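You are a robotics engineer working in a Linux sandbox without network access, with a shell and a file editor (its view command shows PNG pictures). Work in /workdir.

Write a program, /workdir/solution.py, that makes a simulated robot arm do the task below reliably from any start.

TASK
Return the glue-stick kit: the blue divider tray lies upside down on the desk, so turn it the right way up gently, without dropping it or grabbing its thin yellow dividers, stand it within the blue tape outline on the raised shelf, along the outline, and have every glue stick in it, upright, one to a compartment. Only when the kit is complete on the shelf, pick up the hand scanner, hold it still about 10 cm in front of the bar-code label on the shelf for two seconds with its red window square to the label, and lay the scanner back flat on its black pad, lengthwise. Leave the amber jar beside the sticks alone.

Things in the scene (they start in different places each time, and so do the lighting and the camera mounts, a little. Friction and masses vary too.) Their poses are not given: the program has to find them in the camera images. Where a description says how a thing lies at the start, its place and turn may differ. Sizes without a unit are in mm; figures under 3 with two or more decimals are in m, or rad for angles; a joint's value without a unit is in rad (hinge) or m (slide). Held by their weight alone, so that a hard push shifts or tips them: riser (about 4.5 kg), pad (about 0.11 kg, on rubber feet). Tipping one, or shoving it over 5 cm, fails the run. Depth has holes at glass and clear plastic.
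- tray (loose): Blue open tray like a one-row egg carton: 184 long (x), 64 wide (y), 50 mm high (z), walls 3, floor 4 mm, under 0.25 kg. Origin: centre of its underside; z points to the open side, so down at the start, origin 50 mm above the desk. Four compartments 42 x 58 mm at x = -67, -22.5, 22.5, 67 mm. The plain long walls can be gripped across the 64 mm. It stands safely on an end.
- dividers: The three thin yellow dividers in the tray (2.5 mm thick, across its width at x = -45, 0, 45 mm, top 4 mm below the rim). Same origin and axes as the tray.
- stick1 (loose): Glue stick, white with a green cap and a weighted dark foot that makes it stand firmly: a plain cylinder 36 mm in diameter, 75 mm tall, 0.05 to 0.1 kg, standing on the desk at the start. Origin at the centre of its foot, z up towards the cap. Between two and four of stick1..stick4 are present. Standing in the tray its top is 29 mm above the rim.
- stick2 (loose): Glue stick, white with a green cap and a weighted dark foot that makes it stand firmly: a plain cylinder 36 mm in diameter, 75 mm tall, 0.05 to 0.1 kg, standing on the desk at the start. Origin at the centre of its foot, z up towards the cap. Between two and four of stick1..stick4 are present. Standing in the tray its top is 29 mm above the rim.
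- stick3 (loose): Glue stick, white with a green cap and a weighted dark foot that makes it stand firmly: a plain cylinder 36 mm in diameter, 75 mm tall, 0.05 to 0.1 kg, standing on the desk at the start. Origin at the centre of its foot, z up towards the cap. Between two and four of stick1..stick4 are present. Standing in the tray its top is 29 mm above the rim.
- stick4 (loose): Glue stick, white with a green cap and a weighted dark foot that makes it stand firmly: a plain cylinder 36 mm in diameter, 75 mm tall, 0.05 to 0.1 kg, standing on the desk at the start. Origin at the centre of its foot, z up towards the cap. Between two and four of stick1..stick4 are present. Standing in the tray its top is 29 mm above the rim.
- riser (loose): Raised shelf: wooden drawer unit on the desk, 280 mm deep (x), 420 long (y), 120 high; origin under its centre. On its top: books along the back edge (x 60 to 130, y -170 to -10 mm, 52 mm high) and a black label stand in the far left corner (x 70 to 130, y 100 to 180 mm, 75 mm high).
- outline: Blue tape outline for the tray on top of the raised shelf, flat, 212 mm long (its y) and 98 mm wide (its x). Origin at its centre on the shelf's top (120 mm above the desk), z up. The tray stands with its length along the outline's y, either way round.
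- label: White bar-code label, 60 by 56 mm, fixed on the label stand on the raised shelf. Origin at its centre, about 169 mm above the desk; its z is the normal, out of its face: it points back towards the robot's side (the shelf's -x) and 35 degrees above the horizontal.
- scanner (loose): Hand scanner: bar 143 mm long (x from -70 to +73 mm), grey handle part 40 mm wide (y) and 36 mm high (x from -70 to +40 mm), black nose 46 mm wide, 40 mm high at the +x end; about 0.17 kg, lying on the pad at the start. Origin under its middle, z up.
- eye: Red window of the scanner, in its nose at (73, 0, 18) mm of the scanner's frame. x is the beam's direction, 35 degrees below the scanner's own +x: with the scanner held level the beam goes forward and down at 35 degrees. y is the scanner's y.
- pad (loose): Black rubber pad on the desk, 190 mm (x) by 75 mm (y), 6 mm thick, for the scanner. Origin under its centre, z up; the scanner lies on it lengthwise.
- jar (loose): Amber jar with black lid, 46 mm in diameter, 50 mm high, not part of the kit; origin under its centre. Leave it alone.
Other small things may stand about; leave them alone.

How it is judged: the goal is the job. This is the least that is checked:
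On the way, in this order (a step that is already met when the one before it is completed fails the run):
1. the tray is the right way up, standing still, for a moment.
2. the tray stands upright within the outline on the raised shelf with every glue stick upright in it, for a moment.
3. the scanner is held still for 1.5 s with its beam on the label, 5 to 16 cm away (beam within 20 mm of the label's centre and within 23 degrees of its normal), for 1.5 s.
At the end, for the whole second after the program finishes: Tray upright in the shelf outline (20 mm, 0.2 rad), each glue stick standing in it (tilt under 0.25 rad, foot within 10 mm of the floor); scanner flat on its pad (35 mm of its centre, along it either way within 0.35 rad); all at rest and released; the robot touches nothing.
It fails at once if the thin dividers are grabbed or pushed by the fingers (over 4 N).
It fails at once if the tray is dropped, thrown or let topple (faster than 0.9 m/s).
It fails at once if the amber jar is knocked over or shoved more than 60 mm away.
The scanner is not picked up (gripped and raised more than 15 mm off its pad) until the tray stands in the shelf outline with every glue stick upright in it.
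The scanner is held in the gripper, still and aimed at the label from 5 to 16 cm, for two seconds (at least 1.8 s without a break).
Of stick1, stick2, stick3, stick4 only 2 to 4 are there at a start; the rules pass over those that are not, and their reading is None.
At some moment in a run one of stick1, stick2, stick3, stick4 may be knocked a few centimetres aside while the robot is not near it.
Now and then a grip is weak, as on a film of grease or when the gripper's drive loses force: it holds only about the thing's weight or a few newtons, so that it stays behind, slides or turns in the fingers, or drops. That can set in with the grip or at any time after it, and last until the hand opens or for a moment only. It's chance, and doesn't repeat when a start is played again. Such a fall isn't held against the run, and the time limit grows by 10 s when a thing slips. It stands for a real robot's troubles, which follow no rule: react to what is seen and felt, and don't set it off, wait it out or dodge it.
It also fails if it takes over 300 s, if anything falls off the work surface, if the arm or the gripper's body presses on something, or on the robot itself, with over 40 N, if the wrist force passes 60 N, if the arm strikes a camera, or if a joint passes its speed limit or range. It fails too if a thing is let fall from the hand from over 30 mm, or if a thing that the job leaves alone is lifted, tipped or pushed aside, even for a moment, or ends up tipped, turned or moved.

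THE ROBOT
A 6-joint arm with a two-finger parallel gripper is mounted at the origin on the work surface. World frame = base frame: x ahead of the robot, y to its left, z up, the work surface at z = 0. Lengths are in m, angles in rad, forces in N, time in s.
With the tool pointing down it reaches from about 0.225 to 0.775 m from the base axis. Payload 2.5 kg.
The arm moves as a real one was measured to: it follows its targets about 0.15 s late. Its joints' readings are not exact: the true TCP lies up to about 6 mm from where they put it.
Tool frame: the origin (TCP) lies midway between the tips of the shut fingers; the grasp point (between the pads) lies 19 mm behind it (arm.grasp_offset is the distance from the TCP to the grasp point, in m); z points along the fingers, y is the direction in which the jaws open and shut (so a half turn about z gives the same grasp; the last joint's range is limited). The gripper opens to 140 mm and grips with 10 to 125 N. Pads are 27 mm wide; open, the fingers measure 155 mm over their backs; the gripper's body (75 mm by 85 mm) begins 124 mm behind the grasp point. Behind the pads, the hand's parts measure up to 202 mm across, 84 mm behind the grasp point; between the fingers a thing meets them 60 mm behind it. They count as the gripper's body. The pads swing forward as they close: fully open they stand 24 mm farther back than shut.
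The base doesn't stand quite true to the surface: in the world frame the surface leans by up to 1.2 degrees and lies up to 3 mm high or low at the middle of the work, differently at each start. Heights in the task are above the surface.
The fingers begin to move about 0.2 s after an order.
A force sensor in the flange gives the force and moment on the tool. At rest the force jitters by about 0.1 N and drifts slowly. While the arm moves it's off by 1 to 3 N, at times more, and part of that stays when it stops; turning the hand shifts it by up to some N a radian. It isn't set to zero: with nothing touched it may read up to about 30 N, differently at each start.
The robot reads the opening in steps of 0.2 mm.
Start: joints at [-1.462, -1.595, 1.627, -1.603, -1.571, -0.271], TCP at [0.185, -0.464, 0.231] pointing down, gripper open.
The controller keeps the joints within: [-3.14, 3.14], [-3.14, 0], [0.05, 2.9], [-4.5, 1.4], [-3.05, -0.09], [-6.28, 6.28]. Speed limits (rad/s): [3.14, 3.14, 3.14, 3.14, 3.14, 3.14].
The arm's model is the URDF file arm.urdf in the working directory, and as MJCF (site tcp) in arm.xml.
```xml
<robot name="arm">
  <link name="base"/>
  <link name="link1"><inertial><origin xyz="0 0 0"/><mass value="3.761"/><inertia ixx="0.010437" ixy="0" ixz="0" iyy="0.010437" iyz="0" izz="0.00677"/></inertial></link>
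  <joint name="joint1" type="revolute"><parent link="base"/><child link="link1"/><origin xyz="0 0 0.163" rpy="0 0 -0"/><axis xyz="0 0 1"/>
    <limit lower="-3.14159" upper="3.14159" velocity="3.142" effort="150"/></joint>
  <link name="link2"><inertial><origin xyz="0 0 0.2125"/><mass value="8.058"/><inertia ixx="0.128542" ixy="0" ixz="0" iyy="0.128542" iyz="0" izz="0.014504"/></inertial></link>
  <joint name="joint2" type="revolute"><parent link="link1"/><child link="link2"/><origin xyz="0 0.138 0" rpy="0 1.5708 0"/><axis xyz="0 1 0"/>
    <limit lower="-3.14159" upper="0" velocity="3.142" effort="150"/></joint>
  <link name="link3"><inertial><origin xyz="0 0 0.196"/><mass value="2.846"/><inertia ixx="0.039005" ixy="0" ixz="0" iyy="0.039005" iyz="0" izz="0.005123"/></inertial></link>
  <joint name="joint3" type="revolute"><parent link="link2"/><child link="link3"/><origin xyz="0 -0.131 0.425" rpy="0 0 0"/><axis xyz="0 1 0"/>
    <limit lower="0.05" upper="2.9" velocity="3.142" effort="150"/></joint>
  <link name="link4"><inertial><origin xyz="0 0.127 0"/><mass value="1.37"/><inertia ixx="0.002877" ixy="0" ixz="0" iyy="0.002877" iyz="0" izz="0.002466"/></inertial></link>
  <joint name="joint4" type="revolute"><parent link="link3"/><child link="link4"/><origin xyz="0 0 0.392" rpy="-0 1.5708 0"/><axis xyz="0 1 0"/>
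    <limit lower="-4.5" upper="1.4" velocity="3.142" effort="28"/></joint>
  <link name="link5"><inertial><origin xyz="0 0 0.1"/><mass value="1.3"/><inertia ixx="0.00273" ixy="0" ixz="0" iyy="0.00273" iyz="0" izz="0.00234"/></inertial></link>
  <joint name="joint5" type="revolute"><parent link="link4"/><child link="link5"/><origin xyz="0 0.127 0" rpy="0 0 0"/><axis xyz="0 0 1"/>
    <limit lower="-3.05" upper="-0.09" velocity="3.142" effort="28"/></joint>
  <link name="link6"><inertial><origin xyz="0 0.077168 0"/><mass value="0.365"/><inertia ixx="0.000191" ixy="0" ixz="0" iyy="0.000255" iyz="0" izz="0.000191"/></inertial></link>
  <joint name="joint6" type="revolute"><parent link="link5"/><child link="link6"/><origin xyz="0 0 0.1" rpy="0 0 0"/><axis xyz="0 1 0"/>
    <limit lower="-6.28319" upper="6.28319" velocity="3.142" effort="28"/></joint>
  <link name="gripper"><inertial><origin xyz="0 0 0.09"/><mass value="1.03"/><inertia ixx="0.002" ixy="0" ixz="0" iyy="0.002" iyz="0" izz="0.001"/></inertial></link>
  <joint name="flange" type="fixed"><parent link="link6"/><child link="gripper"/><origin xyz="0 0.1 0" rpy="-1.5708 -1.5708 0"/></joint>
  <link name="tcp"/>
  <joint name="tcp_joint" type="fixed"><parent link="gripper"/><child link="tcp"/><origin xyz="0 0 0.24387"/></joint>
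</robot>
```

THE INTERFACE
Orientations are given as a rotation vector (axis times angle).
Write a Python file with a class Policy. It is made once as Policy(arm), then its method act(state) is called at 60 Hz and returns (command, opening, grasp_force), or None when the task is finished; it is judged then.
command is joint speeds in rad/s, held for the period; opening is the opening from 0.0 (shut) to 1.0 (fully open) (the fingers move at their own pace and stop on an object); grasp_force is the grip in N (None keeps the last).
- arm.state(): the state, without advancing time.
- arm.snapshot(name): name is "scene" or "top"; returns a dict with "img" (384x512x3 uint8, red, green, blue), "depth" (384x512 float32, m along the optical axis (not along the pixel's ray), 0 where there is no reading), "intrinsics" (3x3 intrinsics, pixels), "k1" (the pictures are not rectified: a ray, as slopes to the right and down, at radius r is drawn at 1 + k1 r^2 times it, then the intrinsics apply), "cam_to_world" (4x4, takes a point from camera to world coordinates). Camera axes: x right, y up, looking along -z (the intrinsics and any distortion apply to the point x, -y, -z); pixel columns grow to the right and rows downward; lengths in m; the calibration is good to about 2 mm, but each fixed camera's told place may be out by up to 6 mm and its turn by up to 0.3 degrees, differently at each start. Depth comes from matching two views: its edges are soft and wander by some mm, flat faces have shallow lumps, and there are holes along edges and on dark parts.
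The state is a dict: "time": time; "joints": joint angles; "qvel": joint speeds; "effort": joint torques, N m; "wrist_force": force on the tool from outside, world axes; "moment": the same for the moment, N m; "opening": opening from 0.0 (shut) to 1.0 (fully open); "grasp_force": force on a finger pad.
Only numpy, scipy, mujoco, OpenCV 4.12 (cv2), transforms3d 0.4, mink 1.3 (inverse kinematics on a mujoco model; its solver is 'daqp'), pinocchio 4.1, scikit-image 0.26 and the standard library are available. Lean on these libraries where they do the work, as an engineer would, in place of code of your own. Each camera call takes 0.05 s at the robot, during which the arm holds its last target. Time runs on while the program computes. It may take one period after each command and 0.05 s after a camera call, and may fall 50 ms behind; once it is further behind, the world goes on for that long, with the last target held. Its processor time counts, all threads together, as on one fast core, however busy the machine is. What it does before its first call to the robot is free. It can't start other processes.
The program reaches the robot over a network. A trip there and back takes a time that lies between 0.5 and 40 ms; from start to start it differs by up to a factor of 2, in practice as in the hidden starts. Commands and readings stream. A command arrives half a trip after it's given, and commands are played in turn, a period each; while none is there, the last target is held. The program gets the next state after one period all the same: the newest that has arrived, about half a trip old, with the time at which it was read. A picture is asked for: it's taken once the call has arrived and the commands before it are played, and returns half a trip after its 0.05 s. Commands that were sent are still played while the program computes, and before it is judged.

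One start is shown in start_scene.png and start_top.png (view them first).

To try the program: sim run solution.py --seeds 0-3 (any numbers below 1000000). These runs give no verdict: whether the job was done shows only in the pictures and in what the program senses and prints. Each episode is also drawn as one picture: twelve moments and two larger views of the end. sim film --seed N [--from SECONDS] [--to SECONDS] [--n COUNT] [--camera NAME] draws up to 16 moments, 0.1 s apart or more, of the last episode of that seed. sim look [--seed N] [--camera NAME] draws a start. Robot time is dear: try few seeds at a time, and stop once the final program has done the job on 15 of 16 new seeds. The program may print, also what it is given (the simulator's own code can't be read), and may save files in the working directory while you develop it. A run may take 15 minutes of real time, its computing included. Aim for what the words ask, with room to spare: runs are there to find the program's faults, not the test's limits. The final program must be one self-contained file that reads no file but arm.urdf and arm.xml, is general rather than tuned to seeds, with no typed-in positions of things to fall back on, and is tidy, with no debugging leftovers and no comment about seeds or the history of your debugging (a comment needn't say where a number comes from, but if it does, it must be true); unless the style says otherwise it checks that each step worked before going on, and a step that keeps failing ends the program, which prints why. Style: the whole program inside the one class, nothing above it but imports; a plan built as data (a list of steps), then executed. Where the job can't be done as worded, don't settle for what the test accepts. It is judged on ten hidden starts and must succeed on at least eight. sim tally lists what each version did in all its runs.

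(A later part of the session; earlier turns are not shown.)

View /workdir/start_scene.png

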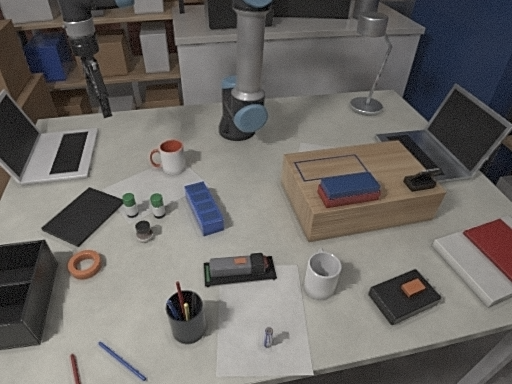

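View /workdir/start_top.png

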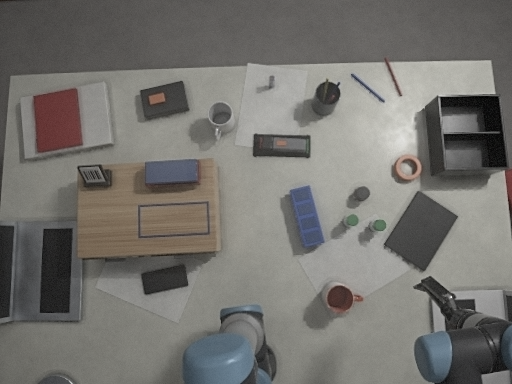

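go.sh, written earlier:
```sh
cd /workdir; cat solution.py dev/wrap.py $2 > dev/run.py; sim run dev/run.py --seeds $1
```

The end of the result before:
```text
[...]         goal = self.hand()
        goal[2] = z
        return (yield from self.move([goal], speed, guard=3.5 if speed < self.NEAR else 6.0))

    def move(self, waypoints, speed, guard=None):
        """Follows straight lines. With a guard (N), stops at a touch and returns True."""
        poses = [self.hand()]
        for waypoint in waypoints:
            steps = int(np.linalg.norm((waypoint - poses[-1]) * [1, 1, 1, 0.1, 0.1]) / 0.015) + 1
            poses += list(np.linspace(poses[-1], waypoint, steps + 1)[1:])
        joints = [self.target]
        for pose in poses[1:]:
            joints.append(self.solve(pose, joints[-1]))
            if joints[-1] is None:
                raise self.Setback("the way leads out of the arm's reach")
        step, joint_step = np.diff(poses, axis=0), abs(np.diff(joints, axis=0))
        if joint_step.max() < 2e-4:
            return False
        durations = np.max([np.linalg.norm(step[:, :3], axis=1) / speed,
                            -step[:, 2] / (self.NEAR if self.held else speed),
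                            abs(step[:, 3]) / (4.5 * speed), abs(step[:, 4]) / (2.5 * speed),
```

```bash
cd /workdir && wc -l solution.py && sed -n 1,420p solution.py
```

```bash
cd /workdir && sed -n 420,830p solution.py
```

```bash
cd /workdir && sed -n 830,1300p solution.py; cat dev/ed.py dev/go.sh dev/wrap.py
```

```text
1241 solution.py
from collections import deque
from functools import partial
from itertools import product
from types import SimpleNamespace

import cv2
import mink
import mujoco
import numpy as np
from scipy import ndimage, optimize, special
from scipy.spatial import ConvexHull
from scipy.spatial.transform import Rotation


class Policy:
    """Returns the glue-stick kit to the shelf and scans the shelf's label.

    The tray is carried to the clear top of the shelf, turned over there in two quarter
    turns (it stands on an end in between), set into the outline and then filled.

    All poses are in the desk frame: the base frame levelled so that the desk is z = 0.
    A thing's pose is a 4x4 matrix at its centre, x along its length (to a stick's cap, to
    the scanner's nose). A hand pose is (x, y, z, yaw, lean), the lean being about the
    jaws' axis. Actions are generators that yield one joint target per period.
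    """

    class Setback(Exception):
        """An attempt went wrong; the scene has to be looked at again."""

    class Bump(Setback):
        """The thing in the hand has struck something."""

    RATE = 60
    SIZE = {"tray": np.array([0.184, 0.064, 0.050]),
            "stick": np.array([0.075, 0.036, 0.036]),
            "scanner": np.array([0.143, 0.042, 0.038]),
            "shelf": np.array([0.280, 0.420, 0.120]),
            "outline": np.array([0.098, 0.212, 0.0]),
            "pad": np.array([0.190, 0.075, 0.006])}
    GRIP_FORCE = {"tray": 45.0, "stick": 25.0, "scanner": 45.0}
    SHELF_TOP = 0.120
    COMPARTMENTS = (-0.067, -0.0225, 0.0225, 0.067)
    DIVIDERS = (-0.045, 0.0, 0.045)
    TRAY_FLOOR = 0.004
    CAP_LENGTH = 0.022
    END_HOLD = 0.021                         # length of a standing thing between the pads
    EYE = np.array([0.0715, 0.0, -0.001])    # the window, from the scanner's centre
    WINDOW = np.array([0.0715, 0.0, 0.003])  # the part of it that shows from above
    BUTTON = np.array([0.009, 0.0, 0.018])   # the orange button on the scanner's back
    BEAM_DIP = np.radians(35)
    LABEL_HEIGHT = 0.169
    SCAN_DISTANCE, SCAN_TIME = 0.10, 2.4

    STROKE, PAD_WIDTH = 0.140, 0.027
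    PARK = np.array([0.25, -0.05, 0.37])     # hand position that hides nothing from the cameras
    MAX_LEAN = np.radians(62)
    FAST, CARRY, NEAR, CREEP = 0.50, 0.30, 0.05, 0.008    # hand speeds, m/s
    BUMP = 14.0                              # sudden force that stops a carry, N
    MAP_ORIGIN, MAP_SHAPE, CELL = np.array([0.0, -0.8]), (250, 400), 0.004

    # ------------------------------------------------------------------ plan and execution

    def __init__(self, arm):
        self.arm = arm
        model = mujoco.MjModel.from_xml_path("arm.xml")
        self.kinematics = mink.Configuration(model)
        self.tcp_task = mink.FrameTask("tcp", "site", position_cost=1.0, orientation_cost=0.3)
        self.joint_limits = [mink.ConfigurationLimit(model)]

        self.state = arm.state()
        self.target = np.array(self.state["joints"])
        self.gap, self.force = self.STROKE, 20.0
        self.held = None
        self.last_move = None
        self.pad = None
        self.scanned = False

        # Where the joints put a point minus where the cameras see it: a linear function of
        # the place for x and y (with its covariance), and a constant for z.
        self.offset_xy = np.zeros(8)
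        self.offset_cov = np.diag(np.tile([0.006, 0.002, 0.002, 0.001], 2) ** 2)
        self.offset_z = None
        self.program = self.run()

    def act(self, state):
        self.state = state
        target = next(self.program, None)
        if target is None:
            return None
        speeds, self.target = (target - self.target) * self.RATE, target
        return speeds, self.gap / self.STROKE, self.force

    def make_plan(self):
        """The steps as (name, action, test that it is done, attempts allowed)."""
        plan = [("feel the shelf's height", self.feel_shelf, lambda: self.offset_z is not None, 2),
                ("carry the tray to the shelf", self.tray_to_shelf, self.tray_is_on_shelf, 5),
                ("turn the tray upright", lambda: self.turn_over("tray", self.tray),
                 lambda: self.is_upright(self.tray), 7),
                ("stand the tray in the outline", self.tray_to_outline, self.tray_is_in_outline, 4)]
        plan += [(f"put stick {n} in the tray", self.load_stick, partial(self.tray_holds, n), 5)
                 for n in range(1, len(self.sticks) + 1)]
        plan += [("turn the scanner face up", lambda: self.turn_over("scanner", self.find_scanner()),
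                  lambda: self.is_upright(self.find_scanner()), 6),
                 ("scan the label", self.scan_label, lambda: self.scanned, 4),
                 ("lay the scanner on its pad", self.scanner_to_pad, self.scanner_is_on_pad, 4)]
        return plan

    def run(self):
        """Works on the first step that is not done, and looks again after every attempt."""
        try:
            self.survey()
            plan = self.make_plan()
            attempts = dict.fromkeys((step[0] for step in plan), 0)
            while step := next((step for step in plan if not step[2]()), None):
                name, action, _, allowed = step
                if attempts[name] == allowed:
                    raise self.Setback(f"could not {name} in {allowed} attempts")
                attempts[name] += 1
                self.say(name)
                try:
                    yield from action()
                except self.Setback as setback:
                    self.say(f"setback: {setback}")
                    yield from self.let_go_safely()
                yield from self.travel(np.r_[self.PARK, self.hand()[3], 0.0], self.FAST)
                yield from self.settle()
                self.observe()
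            self.say("the job is done")
        except self.Setback as setback:
            self.say(f"stopping: {setback}")

    def say(self, text):
        print(f"[{self.state['time']:5.1f} s] {text}")

    # ------------------------------------------------------------------ tests of the steps

    @staticmethod
    def is_upright(pose):
        return pose[2, 2] > 0.98

    def tray_is_on_shelf(self):
        return self.level_at(self.tray[:3, 3]) > 0 and abs(self.tray[2, :3]).max() > 0.98

    def tray_is_in_outline(self):
        off = np.linalg.inv(self.outline) @ self.tray
        return abs(off[0, 3]) < 0.009 and abs(off[1, 3]) < 0.010 and abs(off[0, 0]) < 0.07

    def compartment_of(self, stick):
        """Index of the compartment the stick stands in, or None."""
        off = np.linalg.inv(self.tray) @ stick
        foot = off[2, 3] - self.SIZE["stick"][0] / 2 + self.SIZE["tray"][2] / 2
        if off[2, 0] > 0.98 and abs(off[1, 3]) < 0.015 and foot < self.TRAY_FLOOR + 0.010:
            return next((i for i, x in enumerate(self.COMPARTMENTS)
                         if abs(off[0, 3] - x) < 0.010), None)
        return None

    def tray_holds(self, count):
        return len({self.compartment_of(stick) for stick in self.sticks} - {None}) >= count

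    def scanner_is_on_pad(self):
        off = np.linalg.inv(self.pad) @ self.find_scanner()
        return abs(off[0, 3]) < 0.018 and abs(off[1, 3]) < 0.014 and abs(off[1, 0]) < 0.17

    # ------------------------------------------------------------------ the steps' actions

    def feel_shelf(self):
        """Touches the shelf with the shut fingers, to tie the arm's height to the cameras'."""
        self.gap = 0.0
        x, y, _ = self.turning_place("tray", self.terrain)
        yield from self.travel([x, y, self.SHELF_TOP + 0.02, self.hand()[3], 0.0], self.FAST)
        yield from self.settle()
        if (yield from self.lower_to(self.SHELF_TOP - 0.02, self.CREEP)):
            self.offset_z = self.halt_height - self.SHELF_TOP

    def tray_to_shelf(self):
        terrain = self.make_terrain(without=("tray", self.tray))
        goals = self.resting_poses("tray", self.nearest_up(self.tray), terrain, square=True)
        yield from self.transfer("tray", self.tray, goals)

    def turn_over(self, name, pose):
        """One move towards upright: on to an end, or from the end on to the underside."""
        up = self.nearest_up(pose)
        if name != "stick" and (up[0] or up[2] > 0):
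            ups = [(0, 0, 1)]
        else:
            ups = [(1, 0, 0), (-1, 0, 0)] if name == "tray" else [(1, 0, 0)]
        terrain = self.make_terrain(without=(name, pose))
        turned = [goal for u in ups for goal in self.resting_poses(name, u, terrain)]
        just_moved = self.resting_poses(name, up, terrain, square=True)
        yield from self.pick(self.choose_grasp(name, pose, turned)
                             or self.choose_grasp(name, pose, just_moved))
        yield from self.place()

    def tray_to_outline(self):
        """Gives the tray a half turn on the way, which shows where the hand's axis really is."""
        goals = [self.outline @ self.frame([0, 0, self.SIZE["tray"][2] / 2], yaw)
                 for yaw in (-np.pi / 2, np.pi / 2)]
        goal = min(goals, key=lambda g: g[:3, 0] @ self.tray[:3, 0])
        yield from self.transfer("tray", self.tray, [goal])

    def load_stick(self):
        places = [self.compartment_of(stick) for stick in self.sticks]
        loose = [stick for stick, place in zip(self.sticks, places) if place is None]
        if not loose:
            raise self.Setback("a stick is out of sight")
        x = next(x for i, x in enumerate(self.COMPARTMENTS) if i not in places)
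        z = self.TRAY_FLOOR + (self.SIZE["stick"][0] - self.SIZE["tray"][2]) / 2
        goals = [self.tray @ self.frame([x, 0, z], yaw, -np.pi / 2) for yaw in (0, np.pi)]
        grasps = [self.choose_grasp("stick", stick, goals, max_lean=0.1)
                  for stick in loose if stick[2, 0] > 0.98]
        fallen = [stick for stick in loose if stick[2, 0] <= 0.98]
        in_the_way = [s for s in fallen if np.linalg.norm(s[:2, 3] - self.tray[:2, 3]) < 0.12]
        if fallen and (in_the_way or not any(grasps)):
            yield from self.turn_over("stick", (in_the_way or fallen)[0])
            return
        yield from self.pick(min(filter(None, grasps), key=lambda g: g.cost, default=None))
        yield from self.insert()

    def scan_label(self):
        """Holds the scanner level before the label, then lays it back on its pad."""
        scanner, aim = self.find_scanner(), self.label.copy()
        beam = aim[:3, :3] @ [np.cos(self.BEAM_DIP), 0, -np.sin(self.BEAM_DIP)]
        aim[:3, 3] -= self.SCAN_DISTANCE * beam + aim[:3, :3] @ self.EYE
        yield from self.pick(self.choose_grasp("scanner", scanner, [aim]))
        if (yield from self.carry(self.held.place)):
            yield from self.move([self.held.place], self.NEAR)
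            yield from self.settle()
            aimed = self.window_shows_at(aim)
            yield from self.wait(self.SCAN_TIME)
            self.scanned = self.window_shows_at(aim) and aimed
        if not self.scanned:
            self.say("the scanner was not seen to stay on the label")
            self.shifted_in_hand()
        self.held.goal = max(self.pad_poses(), key=lambda goal: goal[:3, 0] @ scanner[:3, 0])
        yield from self.place()

    def scanner_to_pad(self):
        yield from self.transfer("scanner", self.find_scanner(), self.pad_poses())

    def pad_poses(self):
        z = (self.SIZE["pad"][2] + self.SIZE["scanner"][2]) / 2
        return [self.pad @ self.frame([0, 0, z], yaw) for yaw in (0, np.pi)]

    def turning_place(self, name, terrain):
        """The first spot on the shelf with room for the thing to lie along the shelf."""
        rows = (-0.02, -0.08, 0.04) if name == "tray" else (0.11, 0.15, 0.07)
        spots = [self.shelf @ self.frame([x, y, 0], np.pi / 2)
                 for x in (-0.055, -0.005, -0.095) for y in rows]
        footprint = self.edge_points(name)
        free = (spot for spot in spots
                if terrain[4][self.cells(self.apply(spot, footprint))].max() < self.SHELF_TOP + 0.02)
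        return next(free, spots[0])[:3, 3]

    def resting_poses(self, name, up, terrain, square=False):
        """Poses on the turning place with the thing's axis `up` vertical, square to the shelf."""
        up = np.array(up, float)
        level = np.array([0.0, 1.0, 0.0]) if up[0] else np.cross([1.0, 0.0, 0.0], up)
        attitude = np.eye(4)
        attitude[:3, :3] = [level, np.cross(up, level), up]
        centre = self.turning_place(name, terrain) + [0, 0, abs(up) @ self.SIZE[name] / 2]
        turns = range(4) if up[0] and not square else (0, 2)
        return [self.frame(centre, self.yaw_of(self.shelf) + k * np.pi / 2) @ attitude
                for k in turns]

    # ------------------------------------------------------------------ picking and placing

    def grips(self, name):
        """Ways to hold a thing: (the hand's pose in the thing's frame, width, cost)."""
        length, *section = self.SIZE[name]

        def grip(turn, spot, angle, width, depth):
            """The jaws along `turn`'s y; the hand comes in at an angle to its x, past the spot."""
            return (turn @ self.frame(spot, 0, np.pi / 2 - angle, np.pi)
                    @ self.frame([0, 0, depth + self.pad_retreat(width)]))

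        for roll in (0, 2) if name == "stick" else range(4):
            turn = self.frame([0, 0, 0], roll=roll * np.pi / 2)
            width, height = section[roll % 2], section[1 - roll % 2]
            cost = 2.0 if name == "tray" and roll % 2 else 0.0
            for end, aside in product((1, -1), (0.0, -0.005, 0.005)):
                spot = [end * (length / 2 - self.END_HOLD), 0, aside]
                yield grip(turn, spot, np.arccos(end), width, 0.0), width, cost + 200 * abs(aside)
            for side, x in product((1, -1), (0.0, -0.03, 0.03) if name == "tray" else (0.0,)):
                depth = height / 2 - 0.008
                yield grip(turn, [x, 0, 0], side * np.pi / 2, width, depth), width, cost + 15 * abs(x)
            for angle in np.pi / 4 * np.array([1, 3, 5, 7]):
                spot = [np.sign(np.cos(angle)) * max(length / 2 - 0.045, 0.0), 0, 0]
                depth = (height / 2 - 0.008) * np.sqrt(2) - self.PAD_WIDTH / 2
                yield grip(turn, spot, angle, width, depth), width, cost
        if name == "stick":
            for yaw, aside in product((np.pi / 2, -np.pi / 2), (0.0, -0.011, 0.011)):
                yield (grip(self.frame([0, 0, 0], yaw), [aside, 0, 0], np.pi / 2, length, 0.008),
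                       length, 1.0 + 30 * abs(aside))

    def choose_grasp(self, name, pose, goals, max_lean=MAX_LEAN):
        """The best grasp that is clear and within reach both here and at one of the goals."""
        terrain = self.make_terrain(without=(name, pose))
        poses = [pose]
        if name == "stick" and pose[2, 0] > 0.98:
            poses = [pose @ self.frame([0, 0, 0], roll=a) for a in np.arange(0, np.pi, np.pi / 12)]
        yaw_now, options = self.hand()[3], []
        for start, (grip, width, grip_cost) in product(poses, self.grips(name)):
            pick = self.hand_pose(start @ grip, yaw_now, max_lean)
            if pick is None:
                continue
            places = [(g, self.hand_pose(g @ grip, pick[3], max_lean)) for g in goals]
            places = [(g, place) for g, place in places if place is not None]
            for play in (0.017, 0.011, 0.006) if places else ():
                gap = width + 2 * play
                room = self.clearance(terrain, pick, width, gap)
                for goal, place in places if room >= 0.004 else ():
                    if abs(place[4]) > 0.2 and self.clearance(terrain, place, width, gap) < 0.004:
                        continue
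                    cost = (grip_cost - 200 * min(room, play) - 50 * (room + play)
                            + pick[4] ** 2 + place[4] ** 2
                            + 0.1 * (abs(pick[3] - yaw_now) + abs(place[3] - pick[3]))
                            + self.hand_frame(place)[:3, 2] @ self.shelf[:3, 1])
                    if name == "stick":
                        row = self.offset_row(pick[:3], self.hand_frame(pick)[:2, 0])
                        cost += 500 * np.sqrt(row @ self.offset_cov @ row)
                    options.append(SimpleNamespace(
                        name=name, pose=start, goal=goal, grip=grip, width=width, gap=gap,
                        pick=pick, place=place, cost=cost, room=room, terrain=terrain))
                if room >= play:
                    break
        options.sort(key=lambda option: option.cost)
        return next((o for o in options if all(
            self.reachable(self.backed_off(hand, back))
            for hand in (o.pick, o.place) for back in (0.0, 0.07))), None)

    def transfer(self, name, pose, goals):
        yield from self.pick(self.choose_grasp(name, pose, goals))
        yield from self.place()

    def pick(self, grasp):
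        if grasp is None:
            raise self.Setback("no clear grasp")
        self.gap = grasp.gap
        yield from self.travel(self.backed_off(grasp.pick), self.FAST)
        yield from self.move([self.backed_off(grasp.pick)], self.CARRY)
        yield from self.settle()
        if self.sticks_moved():
            raise self.Setback("a stick has moved")
        if (yield from self.move([grasp.pick], self.NEAR, guard=8.0)):
            yield from self.move([self.backed_off(grasp.pick)], self.NEAR)
            raise self.Setback(f"the fingers met something on the way to the {grasp.name}")
        self.force = self.GRIP_FORCE[grasp.name]
        yield from self.ramp_fingers(grasp.width - 0.014)
        yield from self.wait(0.25)
        gripped = abs(self.finger_gap() - grasp.width) < 0.007
        if not gripped or self.grip_is_weak():
            yield from self.open_and_withdraw(grasp.gap)
            raise self.Setback(f"the fingers got no firm hold of the {grasp.name}")
        grasp.width, grasp.taken_at = self.finger_gap(), self.tcp()
        self.held, self.terrain = grasp, grasp.terrain
        yield from self.move([grasp.pick + [0, 0, 0.026, 0, 0]], 2 * self.NEAR)
        yield from self.settle()
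        if self.shifted_in_hand() or self.grip_is_weak():
            yield from self.lower_to(grasp.pick[2] + 0.001, self.NEAR / 2)
            yield from self.release()
            raise self.Setback(f"the {grasp.name} did not come up firmly")

    def place(self):
        """Sets the held thing down on its goal, or as it hangs if it has turned in the hand."""
        held = self.held
        for attempt in range(4):
            now = self.hand_frame(self.hand()) @ np.linalg.inv(held.grip)
            tipped = now[2, :3] @ held.goal[2, :3] < 0.7
            if (attempt > 1 and tipped) or self.hand_for(held.goal) is None:
                held.goal = max(self.resting_poses(held.name, self.nearest_up(now), self.terrain),
                                key=lambda goal: np.trace(goal[:3, :3].T @ now[:3, :3]))
            hand = self.hand_for(held.goal)
            if hand is None:
                break
            arrived = yield from self.carry(hand)
            yield from self.settle()
            if self.shifted_in_hand() or not arrived:
                continue
            if not ((yield from self.lower_to(hand[2] + 0.009, self.NEAR))
                    or (yield from self.lower_to(hand[2] - 0.015, self.CREEP))):
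                break
            if self.halt_height < hand[2] + 0.015:
                yield from self.release()
                return
        raise self.Setback(f"the {held.name} could not be set down as planned")

    def carry(self, hand):
        """Brings the held thing above its goal; returns False if it ran into something."""
        try:
            yield from self.travel(hand, self.CARRY)
        except self.Bump as bump:
            self.say(str(bump))
            yield from self.move([self.hand() + [0, 0, 0.03, 0, 0]], self.NEAR)
            return False
        return True

    def insert(self):
        """Lowers the held stick into its compartment, feeling to either side if it catches."""
        hand = self.held.place
        rim = hand[2] + self.SIZE["tray"][2] - self.TRAY_FLOOR
        above = np.r_[hand[:2], rim + 0.022, hand[3:]]
        if not (yield from self.carry(above)):
            yield from self.travel(above, self.CARRY)
        for shift in (0.0, 0.0035, -0.0035, 0.007, -0.007, 0.0105, -0.0105):
            above = self.hand()
            above[:2] = hand[:2] + shift * self.tray[:2, 0]
            yield from self.move([above], self.NEAR)
            yield from self.settle()
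            for z, speed in ((rim + 0.006, self.NEAR), (rim - 0.009, self.CREEP),
                             (hand[2] + 0.007, self.NEAR), (hand[2] - 0.007, self.CREEP)):
                if z < self.hand()[2] and (yield from self.lower_to(z, speed)):
                    break
            if self.hand()[2] < rim - 0.018:
                self.say(f"  in: {1000 * (self.hand()[2] - hand[2]):.1f}")
                yield from self.release()
                return
            self.say(f"  caught {1000 * (self.hand()[2] - rim):.1f}")
            yield from self.move([self.hand() + [0, 0, 0.007, 0, 0]], self.NEAR)
        self.held.goal = self.held.pose
        yield from self.place()
```

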